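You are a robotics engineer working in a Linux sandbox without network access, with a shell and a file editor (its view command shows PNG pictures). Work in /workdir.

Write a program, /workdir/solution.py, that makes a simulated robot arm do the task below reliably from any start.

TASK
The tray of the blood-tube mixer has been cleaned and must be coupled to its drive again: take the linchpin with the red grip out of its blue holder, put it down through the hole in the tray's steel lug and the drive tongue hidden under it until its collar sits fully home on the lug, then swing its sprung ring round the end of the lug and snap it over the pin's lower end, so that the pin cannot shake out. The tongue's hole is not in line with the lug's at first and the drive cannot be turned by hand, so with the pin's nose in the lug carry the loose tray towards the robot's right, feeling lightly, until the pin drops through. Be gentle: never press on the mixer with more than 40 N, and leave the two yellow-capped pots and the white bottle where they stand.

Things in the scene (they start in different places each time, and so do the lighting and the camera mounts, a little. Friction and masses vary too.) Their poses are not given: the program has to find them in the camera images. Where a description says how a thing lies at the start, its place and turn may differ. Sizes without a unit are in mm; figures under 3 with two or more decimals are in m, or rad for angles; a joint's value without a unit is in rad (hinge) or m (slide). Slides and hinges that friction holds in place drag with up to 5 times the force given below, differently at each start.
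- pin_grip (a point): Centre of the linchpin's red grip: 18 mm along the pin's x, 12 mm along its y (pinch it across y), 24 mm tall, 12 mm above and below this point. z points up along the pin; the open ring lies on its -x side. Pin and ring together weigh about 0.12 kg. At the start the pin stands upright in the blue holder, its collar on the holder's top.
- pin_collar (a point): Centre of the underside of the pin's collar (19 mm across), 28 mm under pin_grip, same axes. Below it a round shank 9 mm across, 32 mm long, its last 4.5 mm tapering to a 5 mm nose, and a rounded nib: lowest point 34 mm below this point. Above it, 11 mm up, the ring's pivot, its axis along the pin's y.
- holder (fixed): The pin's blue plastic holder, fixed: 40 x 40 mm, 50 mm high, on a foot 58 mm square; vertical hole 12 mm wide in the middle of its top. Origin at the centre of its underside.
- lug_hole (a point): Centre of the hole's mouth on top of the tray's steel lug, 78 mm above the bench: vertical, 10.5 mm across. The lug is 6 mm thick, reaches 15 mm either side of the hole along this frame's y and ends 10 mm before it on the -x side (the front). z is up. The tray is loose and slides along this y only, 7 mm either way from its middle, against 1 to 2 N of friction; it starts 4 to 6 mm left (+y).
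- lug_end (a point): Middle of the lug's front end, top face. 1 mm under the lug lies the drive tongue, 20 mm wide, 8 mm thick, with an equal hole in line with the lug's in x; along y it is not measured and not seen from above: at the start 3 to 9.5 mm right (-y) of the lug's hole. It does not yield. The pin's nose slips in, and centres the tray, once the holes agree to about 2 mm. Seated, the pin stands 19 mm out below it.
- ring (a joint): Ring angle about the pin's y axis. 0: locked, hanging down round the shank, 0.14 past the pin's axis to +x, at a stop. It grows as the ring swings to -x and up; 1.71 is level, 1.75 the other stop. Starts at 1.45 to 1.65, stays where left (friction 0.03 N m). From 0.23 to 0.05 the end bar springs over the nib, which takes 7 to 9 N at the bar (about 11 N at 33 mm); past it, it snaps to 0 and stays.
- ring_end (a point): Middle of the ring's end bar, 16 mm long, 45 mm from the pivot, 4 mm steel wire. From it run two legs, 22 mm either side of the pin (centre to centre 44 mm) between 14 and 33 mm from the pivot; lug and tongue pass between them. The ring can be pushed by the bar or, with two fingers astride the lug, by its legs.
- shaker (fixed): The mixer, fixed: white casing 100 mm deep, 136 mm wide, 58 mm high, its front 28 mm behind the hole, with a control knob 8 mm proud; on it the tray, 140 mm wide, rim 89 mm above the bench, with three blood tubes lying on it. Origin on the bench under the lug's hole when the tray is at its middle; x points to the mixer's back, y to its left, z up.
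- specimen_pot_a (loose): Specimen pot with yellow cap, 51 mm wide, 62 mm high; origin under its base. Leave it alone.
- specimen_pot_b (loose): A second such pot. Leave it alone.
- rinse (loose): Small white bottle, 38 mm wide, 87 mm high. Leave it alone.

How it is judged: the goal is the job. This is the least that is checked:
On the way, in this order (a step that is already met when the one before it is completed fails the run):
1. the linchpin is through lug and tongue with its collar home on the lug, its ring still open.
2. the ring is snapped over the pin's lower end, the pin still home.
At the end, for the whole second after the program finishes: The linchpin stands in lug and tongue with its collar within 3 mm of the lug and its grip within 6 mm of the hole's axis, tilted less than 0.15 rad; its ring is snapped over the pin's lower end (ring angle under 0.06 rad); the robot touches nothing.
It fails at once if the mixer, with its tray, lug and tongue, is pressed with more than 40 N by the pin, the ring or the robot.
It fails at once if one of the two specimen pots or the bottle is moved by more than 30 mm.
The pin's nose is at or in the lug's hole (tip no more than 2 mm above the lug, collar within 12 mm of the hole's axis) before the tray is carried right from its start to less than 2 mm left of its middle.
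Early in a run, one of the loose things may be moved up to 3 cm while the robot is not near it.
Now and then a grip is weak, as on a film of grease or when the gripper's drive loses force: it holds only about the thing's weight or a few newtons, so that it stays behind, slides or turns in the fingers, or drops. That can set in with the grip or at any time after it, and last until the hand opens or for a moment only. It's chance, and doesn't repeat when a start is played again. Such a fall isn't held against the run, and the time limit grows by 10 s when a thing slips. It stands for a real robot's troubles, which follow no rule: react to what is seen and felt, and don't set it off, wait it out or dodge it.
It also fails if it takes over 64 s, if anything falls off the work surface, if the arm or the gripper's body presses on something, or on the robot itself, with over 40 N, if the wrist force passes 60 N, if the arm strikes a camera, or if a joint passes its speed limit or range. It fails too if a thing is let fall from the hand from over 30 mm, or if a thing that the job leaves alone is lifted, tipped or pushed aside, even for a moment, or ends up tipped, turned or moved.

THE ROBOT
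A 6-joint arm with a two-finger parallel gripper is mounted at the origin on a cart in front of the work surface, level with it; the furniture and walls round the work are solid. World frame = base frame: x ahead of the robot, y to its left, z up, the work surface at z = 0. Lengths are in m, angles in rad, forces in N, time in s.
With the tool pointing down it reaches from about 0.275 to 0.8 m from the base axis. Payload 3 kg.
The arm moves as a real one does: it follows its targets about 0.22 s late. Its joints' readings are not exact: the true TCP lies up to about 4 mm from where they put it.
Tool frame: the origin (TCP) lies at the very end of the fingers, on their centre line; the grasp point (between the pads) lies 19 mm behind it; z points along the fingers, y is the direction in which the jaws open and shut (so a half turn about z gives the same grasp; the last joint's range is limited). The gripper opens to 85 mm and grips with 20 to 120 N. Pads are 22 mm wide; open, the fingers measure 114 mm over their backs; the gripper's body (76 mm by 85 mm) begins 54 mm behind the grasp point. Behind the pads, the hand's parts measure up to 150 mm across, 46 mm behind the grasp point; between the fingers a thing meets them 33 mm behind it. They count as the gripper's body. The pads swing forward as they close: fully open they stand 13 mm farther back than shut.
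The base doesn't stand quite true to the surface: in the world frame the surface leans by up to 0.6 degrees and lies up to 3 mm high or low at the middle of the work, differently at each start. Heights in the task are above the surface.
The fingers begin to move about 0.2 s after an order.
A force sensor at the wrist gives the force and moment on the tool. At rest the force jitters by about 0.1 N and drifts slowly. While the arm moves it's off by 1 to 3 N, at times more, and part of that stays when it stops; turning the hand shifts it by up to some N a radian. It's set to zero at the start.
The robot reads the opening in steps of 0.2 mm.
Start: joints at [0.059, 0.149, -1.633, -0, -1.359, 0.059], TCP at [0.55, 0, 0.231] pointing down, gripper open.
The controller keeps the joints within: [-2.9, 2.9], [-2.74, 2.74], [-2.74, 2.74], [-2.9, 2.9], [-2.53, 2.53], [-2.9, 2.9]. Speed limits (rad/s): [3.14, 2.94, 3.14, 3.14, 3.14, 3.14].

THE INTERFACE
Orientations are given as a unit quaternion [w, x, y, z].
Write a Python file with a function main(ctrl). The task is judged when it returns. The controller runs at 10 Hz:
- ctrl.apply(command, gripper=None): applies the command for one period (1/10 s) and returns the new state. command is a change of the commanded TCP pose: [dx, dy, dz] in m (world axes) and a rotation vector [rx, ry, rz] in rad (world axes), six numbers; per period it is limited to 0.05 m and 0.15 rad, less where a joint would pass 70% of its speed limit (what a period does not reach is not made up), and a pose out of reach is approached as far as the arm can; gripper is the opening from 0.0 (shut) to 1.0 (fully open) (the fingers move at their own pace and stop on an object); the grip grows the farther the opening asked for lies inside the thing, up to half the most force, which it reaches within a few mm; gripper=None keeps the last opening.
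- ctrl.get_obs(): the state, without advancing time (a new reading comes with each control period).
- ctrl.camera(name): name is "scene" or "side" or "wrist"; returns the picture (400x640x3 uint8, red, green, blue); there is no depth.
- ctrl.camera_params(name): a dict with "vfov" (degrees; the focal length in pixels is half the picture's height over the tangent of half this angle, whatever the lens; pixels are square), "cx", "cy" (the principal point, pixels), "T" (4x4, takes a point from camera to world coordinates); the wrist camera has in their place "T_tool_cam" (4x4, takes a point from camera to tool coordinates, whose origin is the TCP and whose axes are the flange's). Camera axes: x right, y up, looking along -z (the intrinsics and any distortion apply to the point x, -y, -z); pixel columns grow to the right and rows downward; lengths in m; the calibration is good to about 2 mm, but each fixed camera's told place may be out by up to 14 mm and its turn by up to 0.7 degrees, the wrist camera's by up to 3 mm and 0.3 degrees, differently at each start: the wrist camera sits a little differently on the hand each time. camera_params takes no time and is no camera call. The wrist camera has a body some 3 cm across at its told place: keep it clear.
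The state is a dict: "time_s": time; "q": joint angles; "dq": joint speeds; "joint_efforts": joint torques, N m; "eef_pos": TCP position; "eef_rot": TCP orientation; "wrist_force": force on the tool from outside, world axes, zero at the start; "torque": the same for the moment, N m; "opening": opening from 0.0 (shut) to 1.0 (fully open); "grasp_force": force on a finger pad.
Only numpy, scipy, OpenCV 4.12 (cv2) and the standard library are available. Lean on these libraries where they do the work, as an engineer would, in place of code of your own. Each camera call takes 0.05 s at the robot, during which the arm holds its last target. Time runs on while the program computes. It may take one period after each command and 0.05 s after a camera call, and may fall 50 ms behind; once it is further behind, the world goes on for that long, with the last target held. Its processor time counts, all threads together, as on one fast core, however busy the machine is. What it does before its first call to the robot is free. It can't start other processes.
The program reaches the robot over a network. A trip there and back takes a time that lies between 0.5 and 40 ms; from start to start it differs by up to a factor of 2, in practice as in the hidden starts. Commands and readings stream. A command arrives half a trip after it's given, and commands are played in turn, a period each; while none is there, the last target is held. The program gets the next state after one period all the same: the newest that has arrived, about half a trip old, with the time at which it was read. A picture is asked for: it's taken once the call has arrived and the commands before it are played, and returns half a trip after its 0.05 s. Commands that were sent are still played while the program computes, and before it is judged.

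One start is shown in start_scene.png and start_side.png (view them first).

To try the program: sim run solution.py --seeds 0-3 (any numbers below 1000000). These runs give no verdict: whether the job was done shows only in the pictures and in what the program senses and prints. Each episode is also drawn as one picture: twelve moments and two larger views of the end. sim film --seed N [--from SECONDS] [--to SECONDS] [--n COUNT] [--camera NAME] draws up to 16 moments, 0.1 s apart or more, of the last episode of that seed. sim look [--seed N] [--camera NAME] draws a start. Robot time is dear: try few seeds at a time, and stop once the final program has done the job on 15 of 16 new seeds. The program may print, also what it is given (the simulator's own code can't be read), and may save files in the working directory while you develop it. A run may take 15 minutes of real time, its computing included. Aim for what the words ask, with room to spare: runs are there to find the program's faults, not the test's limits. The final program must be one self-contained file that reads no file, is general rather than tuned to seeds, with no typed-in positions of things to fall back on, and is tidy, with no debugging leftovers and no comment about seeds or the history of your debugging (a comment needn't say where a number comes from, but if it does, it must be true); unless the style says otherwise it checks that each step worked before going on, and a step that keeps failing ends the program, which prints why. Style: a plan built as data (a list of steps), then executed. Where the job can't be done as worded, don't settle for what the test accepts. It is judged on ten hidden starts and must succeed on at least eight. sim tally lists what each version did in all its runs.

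View /workdir/start_scene.png

View /workdir/start_side.png

```bash
cd /workdir; ls -la; sim --help; sim run --help; sim look --help; sim film --help; nproc; python3 -c "import cv2,scipy,numpy;print(cv2.__version__,scipy.__version__,numpy.__version__)"
```

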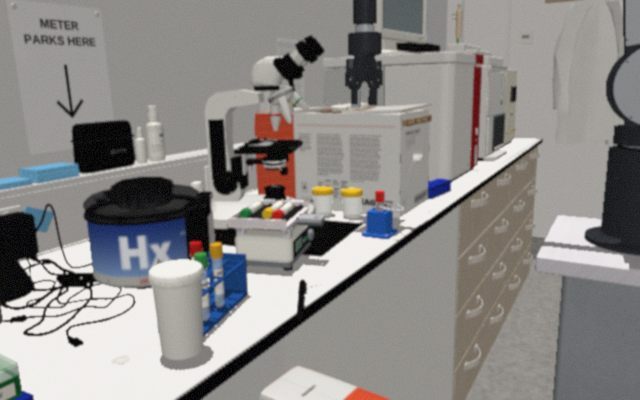

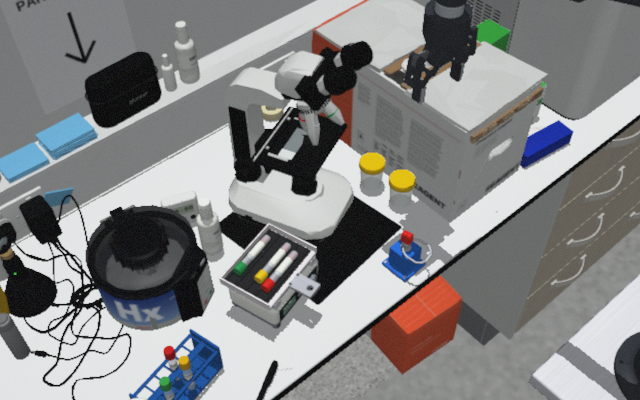

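```text
total 852
drwxr-xr-x  3 agent agent   4096 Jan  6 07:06 .
drwxr-xr-x 23 root  root    4096 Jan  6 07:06 ..
drwxr-xr-x  2 agent agent   4096 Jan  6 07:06 pics
-rw-r--r--  1 agent agent 420122 Jan  1  1970 start_scene.png
-rw-r--r--  1 agent agent 438181 Jan  1  1970 start_side.png
usage: sim [-h] {run,look,film,tally} ...

positional arguments:
  {run,look,film,tally}

options:
  -h, --help            show this help message and exit
usage: sim run [-h] [--seeds SEEDS] [--film] program

positional arguments:
  program

options:
  -h, --help     show this help message and exit
  --seeds SEEDS
  --film
usage: sim look [-h] [--seed SEED] [--camera CAMERA]

options:
  -h, --help       show this help message and exit
  --seed SEED
  --camera CAMERA
usage: sim film [-h] [--seed SEED] [--from START] [--to STOP] [--n N]
                [--camera CAMERA]

options:
  -h, --help       show this help message and exit
  --seed SEED
  --from START
  --to STOP
  --n N
  --camera CAMERA
4
4.12.0 1.16.1 2.3.5
```

```bash
cd /workdir; for s in 0 1 2 3; do for c in wrist side; do sim look --seed $s --camera $c; done; done; ls pics; sim tally
```

```text
picture: /workdir/pics/look_1.png
picture: /workdir/pics/look_2.png
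picture: /workdir/pics/look_3.png
picture: /workdir/pics/look_4.png
picture: /workdir/pics/look_5.png
picture: /workdir/pics/look_6.png
picture: /workdir/pics/look_7.png
picture: /workdir/pics/look_8.png
look_1.png
look_2.png
look_3.png
look_4.png
look_5.png
look_6.png
look_7.png
look_8.png
no runs yet
```

```bash
cd /workdir; python3 -c "
import cv2,numpy as np
im=[cv2.imread(f'pics/look_{i}.png') for i in range(1,9)]
print(im[0].shape)
cv2.imwrite('m.png',np.vstack([np.hstack(im[i:i+2]) for i in range(0,8,2)]))"
```

View /workdir/m.png

```text
(400, 640, 3)
```

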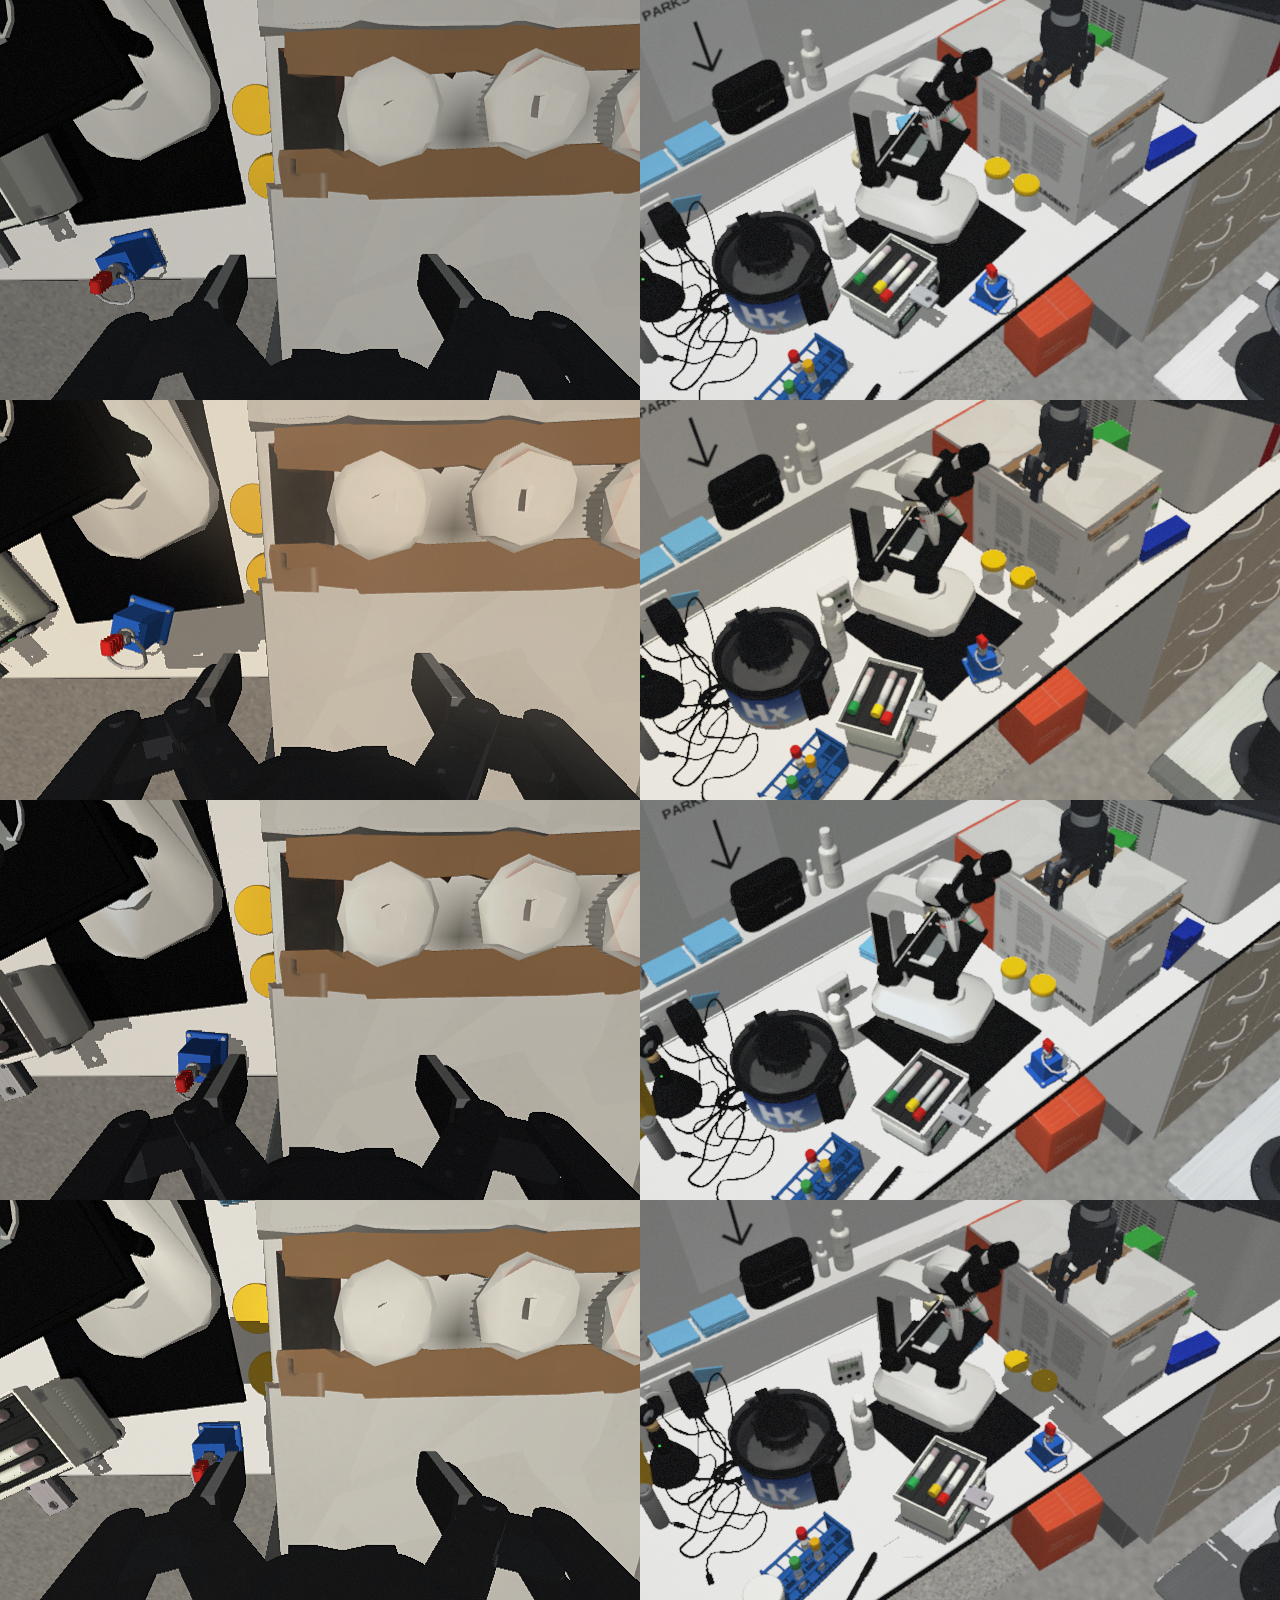

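```bash
cd /workdir; mkdir -p d; cat > e0.py <<'E'
import numpy as np, cv2, pickle
np.set_printoptions(precision=4,suppress=True)
def main(ctrl):
    o=ctrl.get_obs(); print(o)
    D={}
    for n in ['scene','side','wrist']:
        p=ctrl.camera_params(n); print(n,p); D[n]=(p,ctrl.camera(n))
    pickle.dump((o,D),open('d/e0.pkl','wb'))
E
sim run e0.py --seeds 0; ls d pics
```

```text
seed 0: ran (1.54 s)
  peaks (forces smoothed over 0.04 s; joint_speed as a share of its limit): {'wrist_N': 0.02, 'joint_speed': 0.0}
  printed:
    {'time_s': 0.0, 'q': array([ 0.0589,  0.1496, -1.6335,  0.0001, -1.3595,  0.0589]), 'dq': array([ 0.0011, -0.0005, -0.0023, -0.0009, -0.0013, -0.    ]), 'joint_efforts': array([ -0.116 , -34.6641,  20.1673,  -0.7288,  -0.0051,   0.0119]), 'eef_pos': array([0.5498, 0.    , 0.2308]), 'eef_rot': array([-0.    ,  1.    ,  0.    , -0.0005]), 'wrist_force': array([0., 0., 0.]), 'torque': array([-0.0001, -0.0009,  0.0005]), 'grasp_force': 0.0, 'opening': 0.9997189695550351}
    scene {'vfov': 42.4736411932392, 'cx': 314.33771867292853, 'cy': 194.00703748573238, 'T': array([[-0.8697,  0.0827, -0.4866,  0.0397],
           [-0.4928, -0.1996,  0.8469,  1.0645],
           [-0.027 ,  0.9764,  0.2143,  0.2879],
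           [ 0.    ,  0.    ,  0.    ,  1.    ]])}
    side {'vfov': 30.065533605201164, 'cx': 325.07831693804525, 'cy': 219.1765379467889, 'T': array([[-0.6587,  0.5735, -0.487 , -0.1013],
           [-0.7523, -0.5136,  0.4126,  0.7661],
           [-0.0135,  0.6382,  0.7698,  1.0869],
           [ 0.    ,  0.    ,  0.    ,  1.    ]])}
    wrist {'vfov': 68.56453282569564, 'cx': 316.55280982696326, 'cy': 197.32035685540185, 'T_tool_cam': array([[-0.0008,  0.9541,  0.2994,  0.0768],
           [ 1.    ,  0.0008,  0.0002, -0.0064],
           [-0.    ,  0.2994, -0.9541, -0.1439],
           [ 0.    ,  0.    ,  0.    ,  1.    ]])}
1 run
d:
e0.pkl

pics:
look_1.png
look_2.png
look_3.png
look_4.png
look_5.png
look_6.png
look_7.png
look_8.png
```

```bash
cd /workdir; cat > u.py <<'E'
import numpy as np, cv2, pickle
from scipy.spatial.transform import Rotation as R
np.set_printoptions(precision=4,suppress=True,linewidth=160)
def camT(p,o):
    if 'T' in p: return p['T']
    T=np.eye(4); q=o['eef_rot']; T[:3,:3]=R.from_quat([*q[1:],q[0]]).as_matrix(); T[:3,3]=o['eef_pos']
    return T@p['T_tool_cam']
def ray(p,o,uv):
    T=camT(p,o); f=200/np.tan(np.radians(p['vfov']/2))
    d=T[:3,:3]@np.array([(uv[0]-p['cx'])/f,-(uv[1]-p['cy'])/f,-1]); return T[:3,3],d/np.linalg.norm(d)
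def onz(p,o,uv,z):
    c,d=ray(p,o,uv); return c+d*(z-c[2])/d[2]
def tri(rs):
    A=sum(np.eye(3)-np.outer(d,d) for c,d in rs); b=sum((np.eye(3)-np.outer(d,d))@c for c,d in rs); return np.linalg.solve(A,b)
E
python3 -c "
from u import *
o,D=pickle.load(open('d/e0.pkl','rb'))
cv2.imwrite('m.png',np.vstack([cv2.resize(D[n][1][:,:,::-1],None,fx=2,fy=2,interpolation=cv2.INTER_CUBIC) for n in ['scene','side']]))
"
```

View /workdir/m.png

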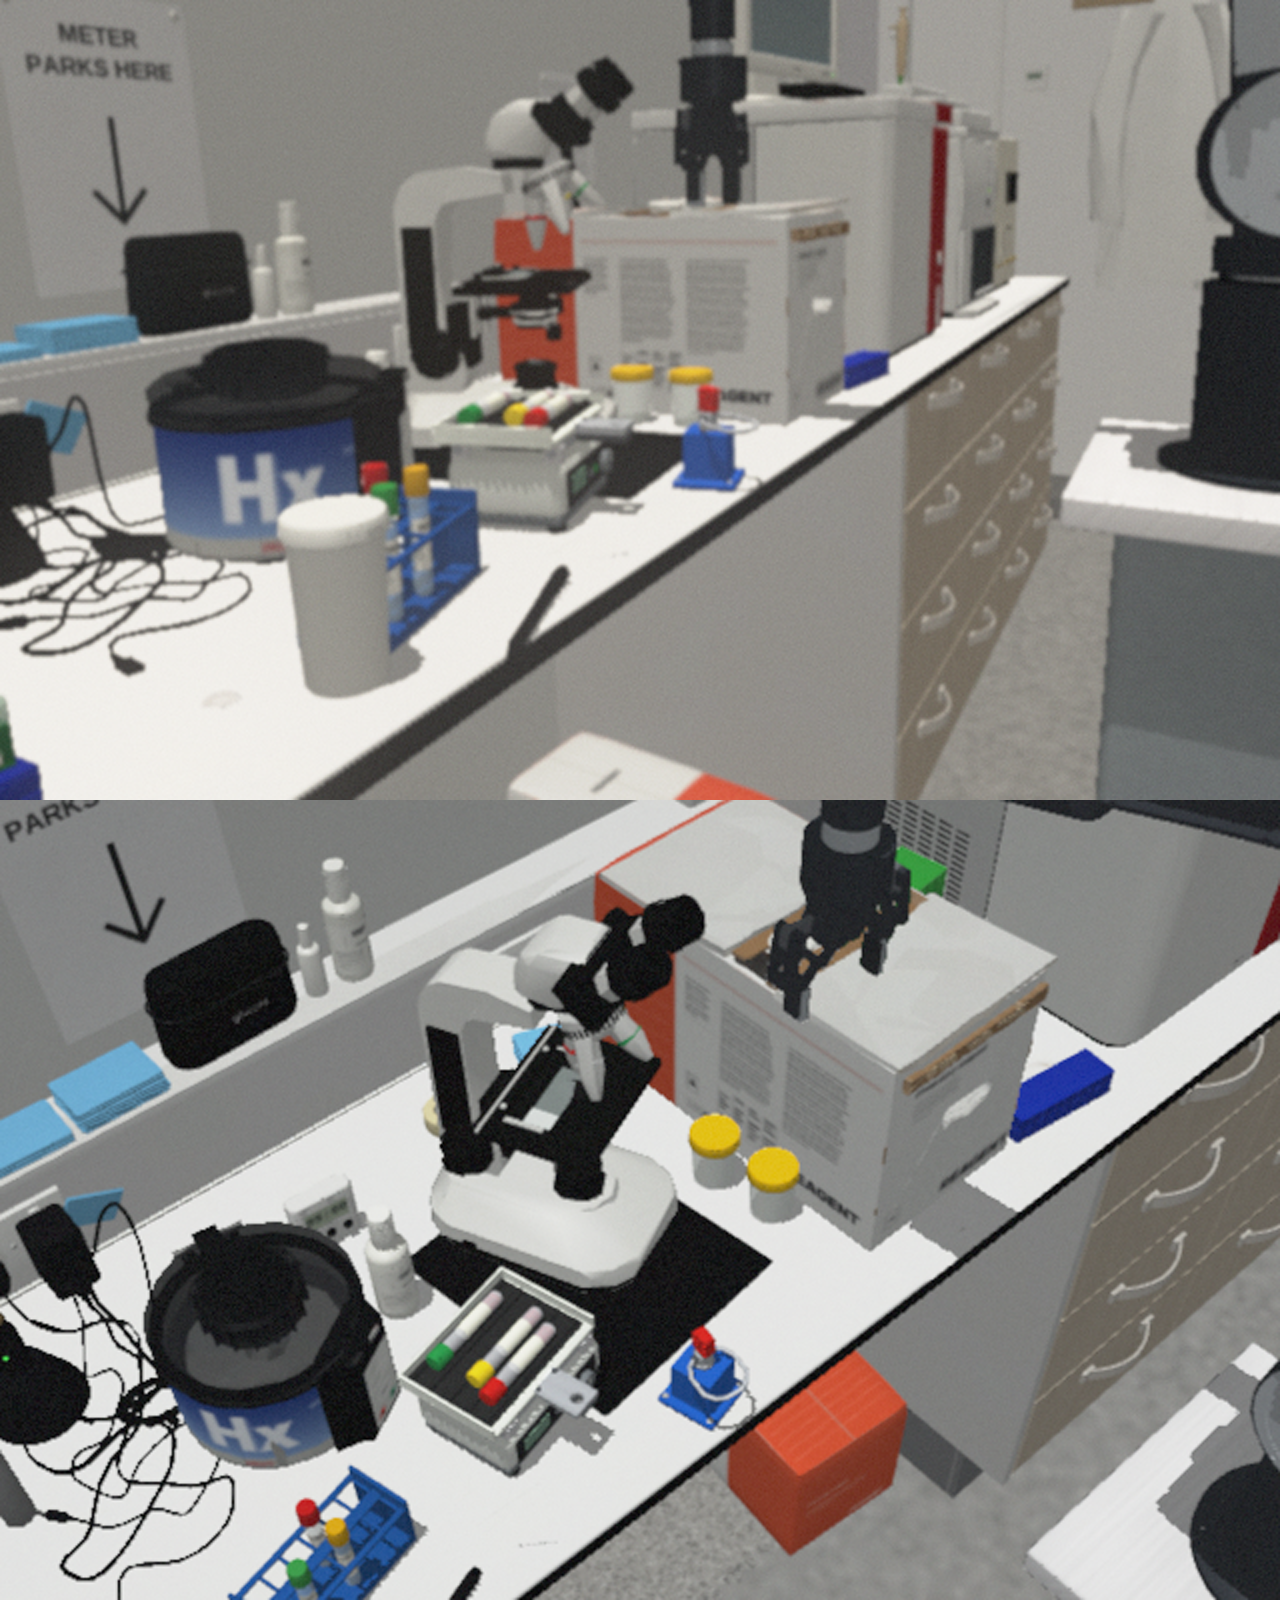

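```bash
cd /workdir; python3 -c "
from u import *
o,D=pickle.load(open('d/e0.pkl','rb'))
def t(a,b): return tri([ray(D['scene'][0],o,np.array(a)/2),ray(D['side'][0],o,(np.array(b)-[0,800])/2)])
print('pin',t((709,397),(703,1341)))
print('lug',t((612,424),(577,1396)))
print('eyepiece',t((620,78),(690,915)))
print('box corner',t((790,215),(898,1070)),t((787,420),(872,1247)))
print('box corner2',t((845,203),(1053,958)))
print('pot',t((691,372),(773,1166)),t((632,370),(714,1133)))
print('centrifuge',t((265,350),(250,1270)))
print('tube',t((416,468),(336,1525)))
print('micro base',onz(D['side'][0],o,(300,243),0.0),onz(D['side'][0],o,(330,215),0.0))
print('stage',t((588,275),(657,1062)))
"
```

```text
pin [0.418  0.2691 0.0859]
lug [0.4485 0.381  0.0842]
eyepiece [0.5695 0.1479 0.3702]
box corner [0.4349 0.0368 0.2307] [0.4321 0.0419 0.0106]
box corner2 [ 0.44   -0.1652  0.2333]
pot [0.533  0.0739 0.0626] [0.6009 0.0853 0.0619]
centrifuge [0.675  0.5258 0.1549]
tube [0.4666 0.5942 0.1046]
micro base [0.5743 0.2557 0.    ] [0.5879 0.1697 0.    ]
stage [0.6217 0.1376 0.1731]
```

```bash
cd /workdir; cat > ex.py <<'E'
import numpy as np, cv2, pickle, time
from scipy.spatial.transform import Rotation as R
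np.set_printoptions(precision=4,suppress=True,linewidth=160)
def rot(yaw,tilt=0): return R.from_euler('z',yaw)*R.from_euler('y',-tilt)*R.from_euler('x',np.pi)
class A:
    def __init__(s,c):
        s.c=c; s.o=c.get_obs(); s.p=s.o['eef_pos'].copy(); q=s.o['eef_rot']; s.r=R.from_quat([*q[1:],q[0]]); s.shots=[]; s.log=[]
    def step(s,p=None,r=None,g=None):
        p=s.p if p is None else np.array(p,float); r=s.r if r is None else r
        s.o=s.c.apply(np.r_[p-s.p,(r*s.r.inv()).as_rotvec()],g); s.p=p; s.r=r; s.log.append((s.p,s.r.as_quat(),s.o))
    def go(s,p,r=None,v=0.2,w=0.8,g=None,wait=0):
        p=np.array(p,float); p0=s.p; r0=s.r; r=r0 if r is None else r; dr=(r*r0.inv()).as_rotvec()
        n=int(np.ceil(max(np.linalg.norm(p-p0)/v,np.linalg.norm(dr)/w,0.2)*15))
        for i in range(1,n+1):
            u=(1-np.cos(np.pi*i/n))/2; s.step(p0+u*(p-p0),R.from_rotvec(u*dr)*r0,g)
        for i in range(wait): s.step()
    def shot(s,n='wrist'):
        im=s.c.camera(n); s.shots.append((s.c.camera_params(n),s.c.get_obs(),im)); print('shot',s.o['time_s'],s.o['eef_pos']-s.p,s.o['wrist_force'])
    def save(s,n): pickle.dump((s.shots,s.log),open(f'd/{n}.pkl','wb'))
E
cat > e1.py <<'E'
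exec(open('/workdir/ex.py').read())
def main(c):
    a=A(c)
    a.go([.54,0,.26]); a.go([.37,0.0,.27]); a.go([.37,.28,.22],rot(.4),wait=6); a.shot()
    a.go([.40,.265,.15],rot(.4),wait=6); a.shot()
    a.go([.40,.265,.12],rot(.4),wait=6); a.shot()
    a.go([.40,.265,.15],rot(.4))
    a.go([.43,.37,.15],rot(.5),wait=6); a.shot()
    a.go([.43,.37,.11],rot(.5),wait=6); a.shot()
    a.go([.41,.36,.13],rot(.5,.8),wait=6,g=0.0); a.shot(); a.shot('side');a.shot('scene')
    a.save('e1')
E
sim run e1.py --seeds 0; cat > show.py <<'E'
import sys,pickle,cv2,numpy as np
S,L=pickle.load(open(sys.argv[1],'rb'))
im=[s[2][:,:,::-1] for s in S]
if len(sys.argv)>2: im=[im[int(i)] for i in sys.argv[2:]]
if len(im)%2: im.append(im[0]*0)
cv2.imwrite('m.png',np.vstack([np.hstack(im[i:i+2]) for i in range(0,len(im),2)]))
E
python3 show.py d/e1.pkl
```

View /workdir/m.png

```text
seed 0: ran (13.25 s)
  peaks (forces smoothed over 0.04 s; joint_speed as a share of its limit): {'wrist_N': 1.06, 'joint_speed': 0.59}
  printed:
    shot 4.3833 [ 0.0001 -0.0001  0.0006] [-0.3978  0.034  -0.2269]
    shot 5.6667 [0.0002 0.0003 0.0011] [-0.2773  0.0564  0.1425]
    shot 6.6417 [ 0.0005 -0.0001  0.0009] [-0.2601 -0.0512  0.1757]
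    shot 8.525 [ 0.0004 -0.0005  0.0008] [-0.5901  0.004  -0.0262]
    shot 9.5083 [0.0006 0.     0.0012] [-0.27   -0.0374 -0.0839]
    shot 11.6833 [-0.0009  0.001  -0.0001] [-0.3759 -0.2505  0.4483]
    shot 11.6833 [-0.0009  0.001  -0.0001] [-0.3759 -0.2505  0.4483]
    shot 11.6833 [-0.0009  0.001  -0.0001] [-0.3759 -0.2505  0.4483]
seed 0 drawn, picture: /workdir/pics/film_2_0.png
1 run
```

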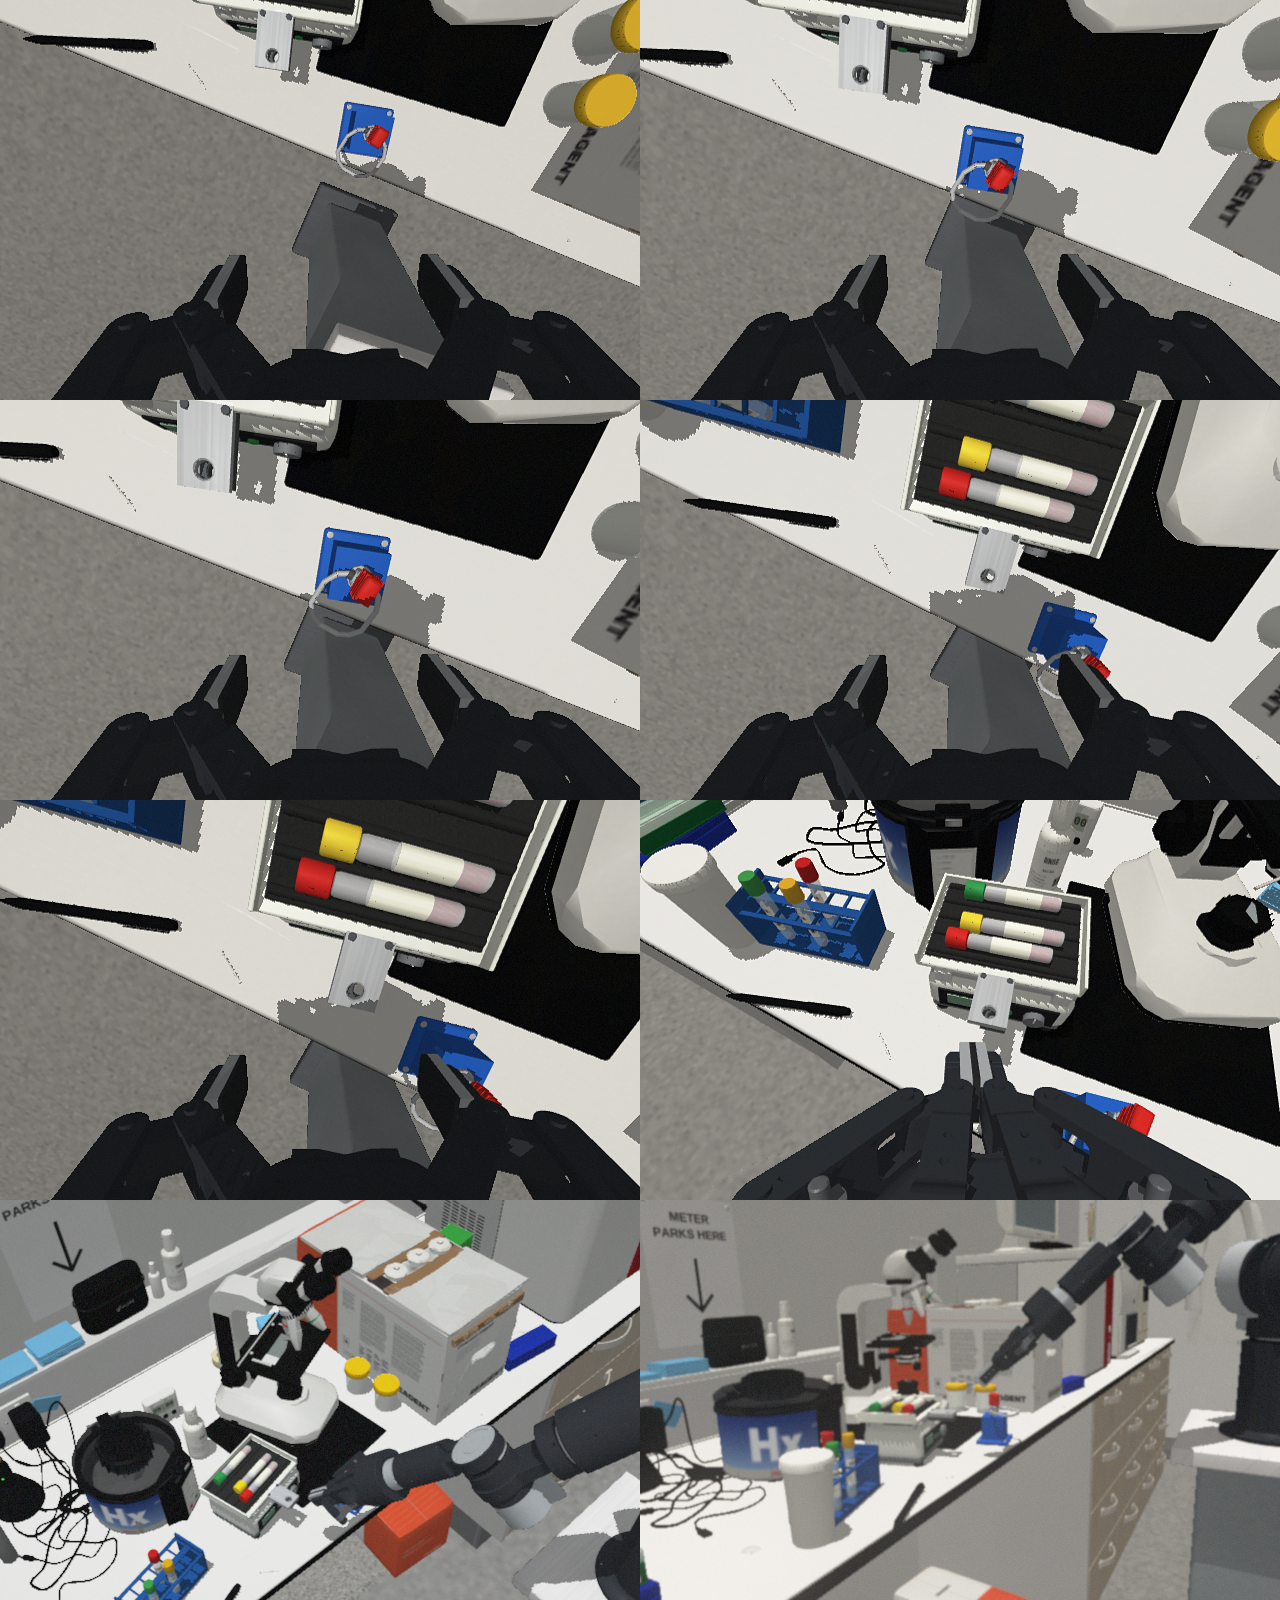

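```bash
cd /workdir; python3 -c "
from u import *
S,L=pickle.load(open('d/e1.pkl','rb'))
cr=[(0,365,140),(1,350,180),(2,355,190),(1,225,60),(3,355,160),(4,360,170),(5,355,200),(5,335,270),(0,275,50)]
im=[cv2.resize(S[i][2][y-50:y+50,x-50:x+50,::-1],None,fx=5,fy=5,interpolation=cv2.INTER_NEAREST) for i,x,y in cr]
cv2.imwrite('m.png',np.vstack([np.hstack(im[i:i+3]) for i in (0,3,6)]))
for s in S: print(s[1]['q'])
"
```

View /workdir/m.png

```text
[ 0.7173 -0.0723 -1.8827  0.0001 -1.3301  0.3176]
[ 0.6527  0.0305 -1.927   0.0001 -1.1825  0.2527]
[ 0.6525  0.0655 -1.9561 -0.0014 -1.1187  0.2526]
[ 0.7673  0.2532 -1.6796 -0.0013 -1.2076  0.2675]
[ 0.7675  0.2951 -1.7138  0.0001 -1.1312  0.2676]
[ 0.8642 -0.2217 -2.5181 -1.2804 -0.2689  1.5296]
[ 0.8633 -0.2219 -2.5182 -1.2812 -0.2688  1.5301]
[ 0.8628 -0.2221 -2.5182 -1.2817 -0.2689  1.5303]
```

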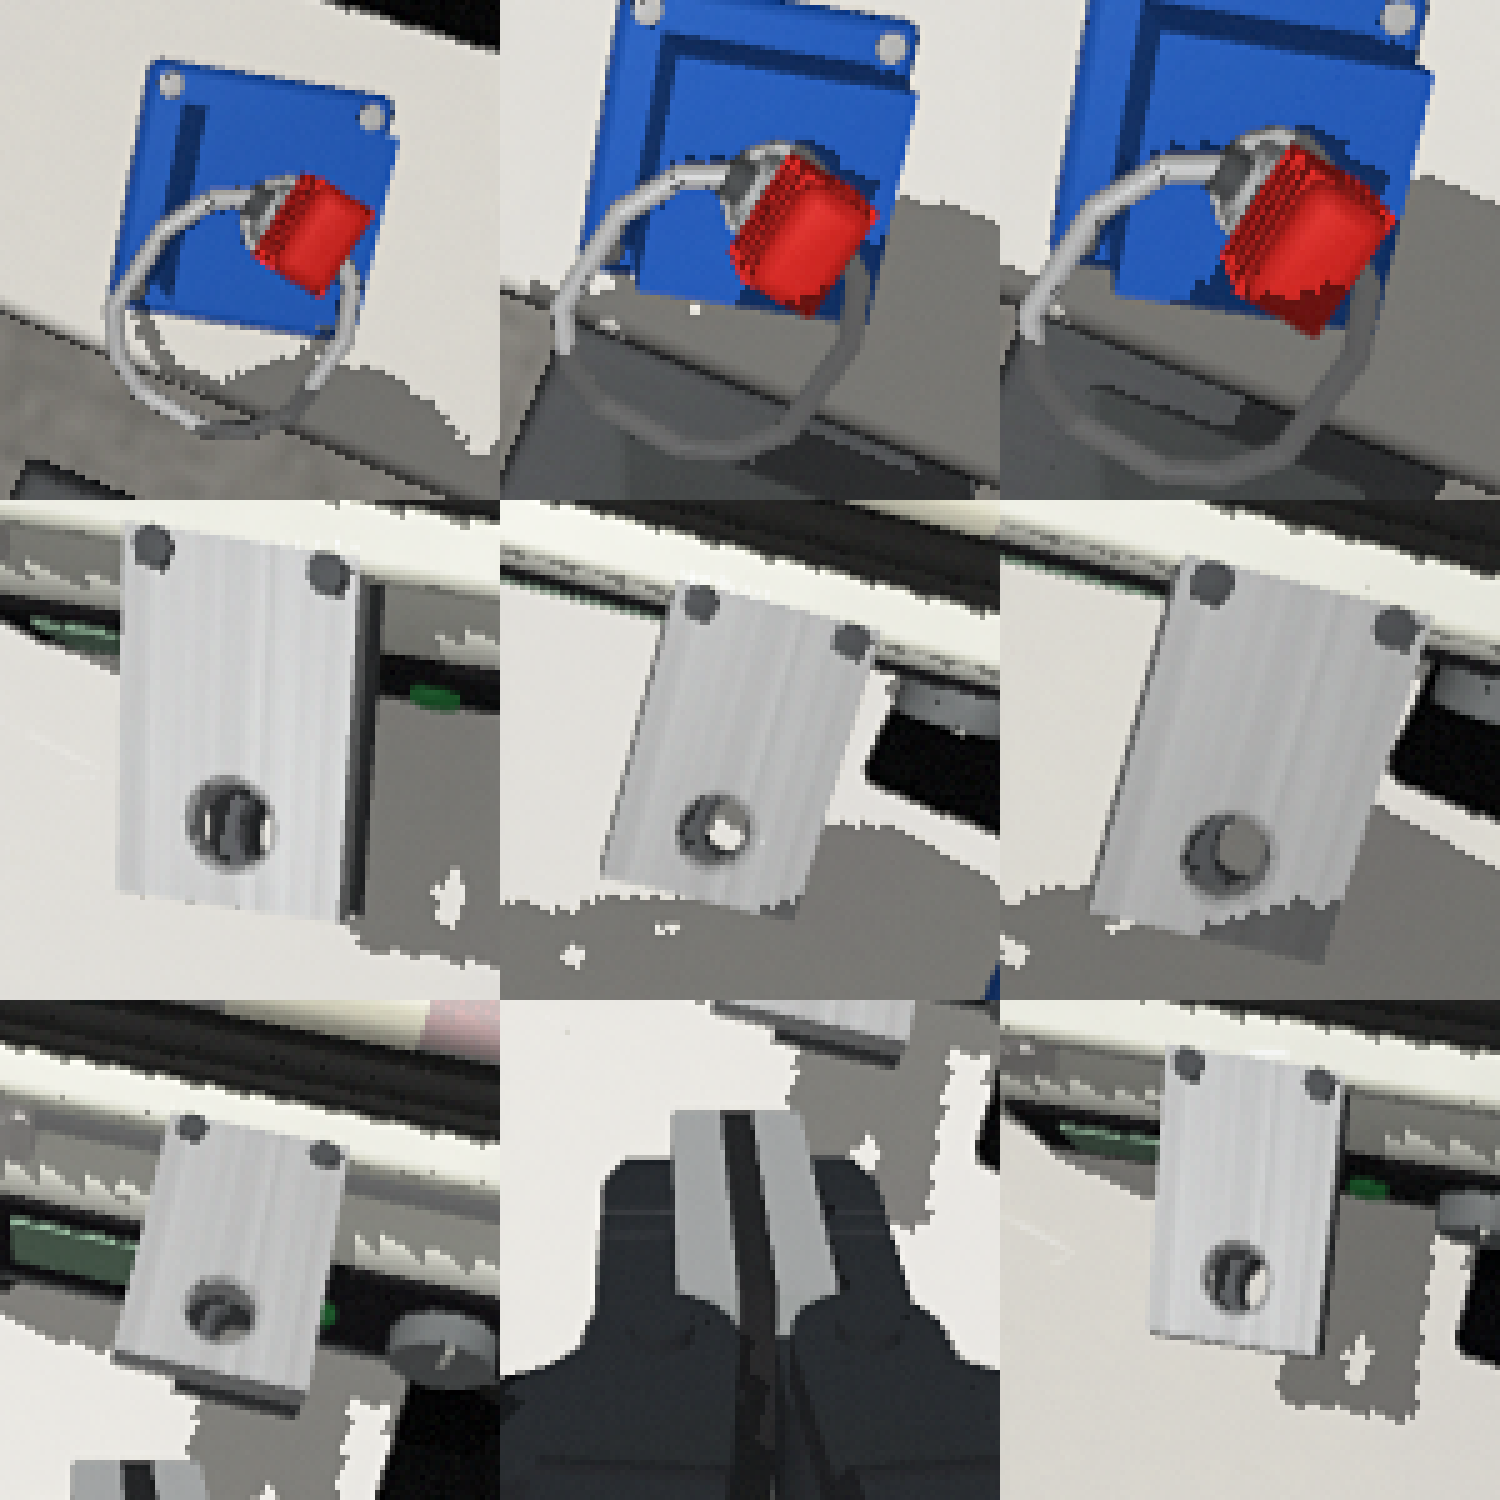

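```bash
cd /workdir; cat > k.py <<'E'
from u import *
from scipy.optimize import least_squares
S,L=pickle.load(open('d/e1.pkl','rb'))
cr=[(0,365,140),(1,350,180),(2,355,190),(1,225,60),(3,355,160),(4,360,170),(5,355,200),(5,335,270),(0,275,50)]
def r(k,X,Y):
    i,x,y=cr[k]; return ray(S[i][0],S[i][1],(x-50+(X%500)/5-.5,y-50+(Y%500)/5-.5))
def T(*a):
    rs=[r(*b) for b in a]; p=tri(rs); print(p,[round(1e3*np.linalg.norm(np.cross(p-c,d)),2) for c,d in rs]); return p
h=T((3,231,824),(4,715,831),(5,1227,855),(8,1237,1277))
a=T((3,153,548),(4,701,602),(5,1212,583),(8,1188,1063))
b=T((3,327,574),(4,850,640),(5,1396,629),(8,1320,1085))
c=T((3,117,888),(4,603,877),(5,1092,912),(8,1152,1331))
yaw=np.arctan2(*(a-b)[[1,0]])-np.pi/2; print(yaw); M=R.from_euler('z',-yaw)
print(M.apply(a-h),M.apply(b-h),M.apply(c-h))
print(T((6,220,1310),(5,1227,855)))
g1=T((0,374,214),(1,878,214),(2,1395,221)); g2=T((0,320,297),(1,810,317),(2,1317,337)); print(g1-g2)
Q=np.array([l[2]['q'] for l in L]);P=np.array([l[2]['eef_pos'] for l in L]);O=np.array([l[2]['eef_rot'] for l in L])
def fk(q,x,sg):
    Rm=R.from_euler('z',q[:,0]); p=np.array([0,0,x[0]])+Rm.apply([x[6],x[4],0])
    Rm=Rm*R.from_euler('y',q[:,1]); p=p+Rm.apply([0,0,x[1]])
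    Rm=Rm*R.from_euler('y',-q[:,2]); p=p+Rm.apply([x[7],0,x[2]])
    Rm=Rm*R.from_euler('z',sg[0]*q[:,3])*R.from_euler('y',-q[:,4]); p=p+Rm.apply([0,x[5],x[3]])
    Rm=Rm*R.from_euler('z',sg[1]*q[:,5]+np.pi); return p,Rm
for sg in [(1,1),(1,-1),(-1,1),(-1,-1)]:
    s=least_squares(lambda x:(fk(Q,x,sg)[0]-P).ravel(),np.r_[.3,.4,.4,.3,0,0,0,0]); print(sg,s.x,np.abs(s.fun).max(),(fk(Q,s.x,sg)[1]*R.from_quat(O[:,[1,2,3,0]]).inv()).magnitude().max())
E
python3 k.py
```

```text
[0.4621 0.3681 0.0822] [np.float64(0.23), np.float64(0.14), np.float64(0.14), np.float64(0.09)]
[0.4896 0.3867 0.0832] [np.float64(0.35), np.float64(0.33), np.float64(0.08), np.float64(0.18)]
[0.4952 0.3653 0.0831] [np.float64(0.21), np.float64(0.24), np.float64(0.16), np.float64(0.08)]
[0.4482 0.3793 0.0832] [np.float64(0.35), np.float64(0.08), np.float64(0.05), np.float64(0.43)]
0.25927927749527635
[0.0313 0.0109 0.001 ] [ 0.0313 -0.0112  0.0009] [-0.0106  0.0143  0.001 ]
[0.4617 0.3678 0.0797] [np.float64(0.25), np.float64(0.25)]
[0.4617 0.3678 0.0797]
[0.4428 0.2453 0.0911] [np.float64(0.21), np.float64(0.21), np.float64(0.2)]
[0.4254 0.2475 0.0909] [np.float64(0.25), np.float64(0.07), np.float64(0.24)]
[ 0.0174 -0.0022  0.0002]
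(1, 1) [ 0.283   0.3768  0.5043  0.3186  0.0181 -0.0504  0.      0.    ] 1.2359180345811183e-10 2.4584020008206863e-10
(1, -1) [ 0.283   0.3768  0.5043  0.3186  0.0181 -0.0504  0.      0.    ] 1.2359180345811183e-10 3.0571109616616567
(-1, 1) [ 0.0604  0.3288  0.4825  0.1466 -0.1812  0.1449 -0.004  -0.0956] 0.07144340464604532 2.5575821267422336
(-1, -1) [ 0.0604  0.3288  0.4825  0.1466 -0.1812  0.1449 -0.004  -0.0956] 0.07144340464604532 0.8210380370666235
```

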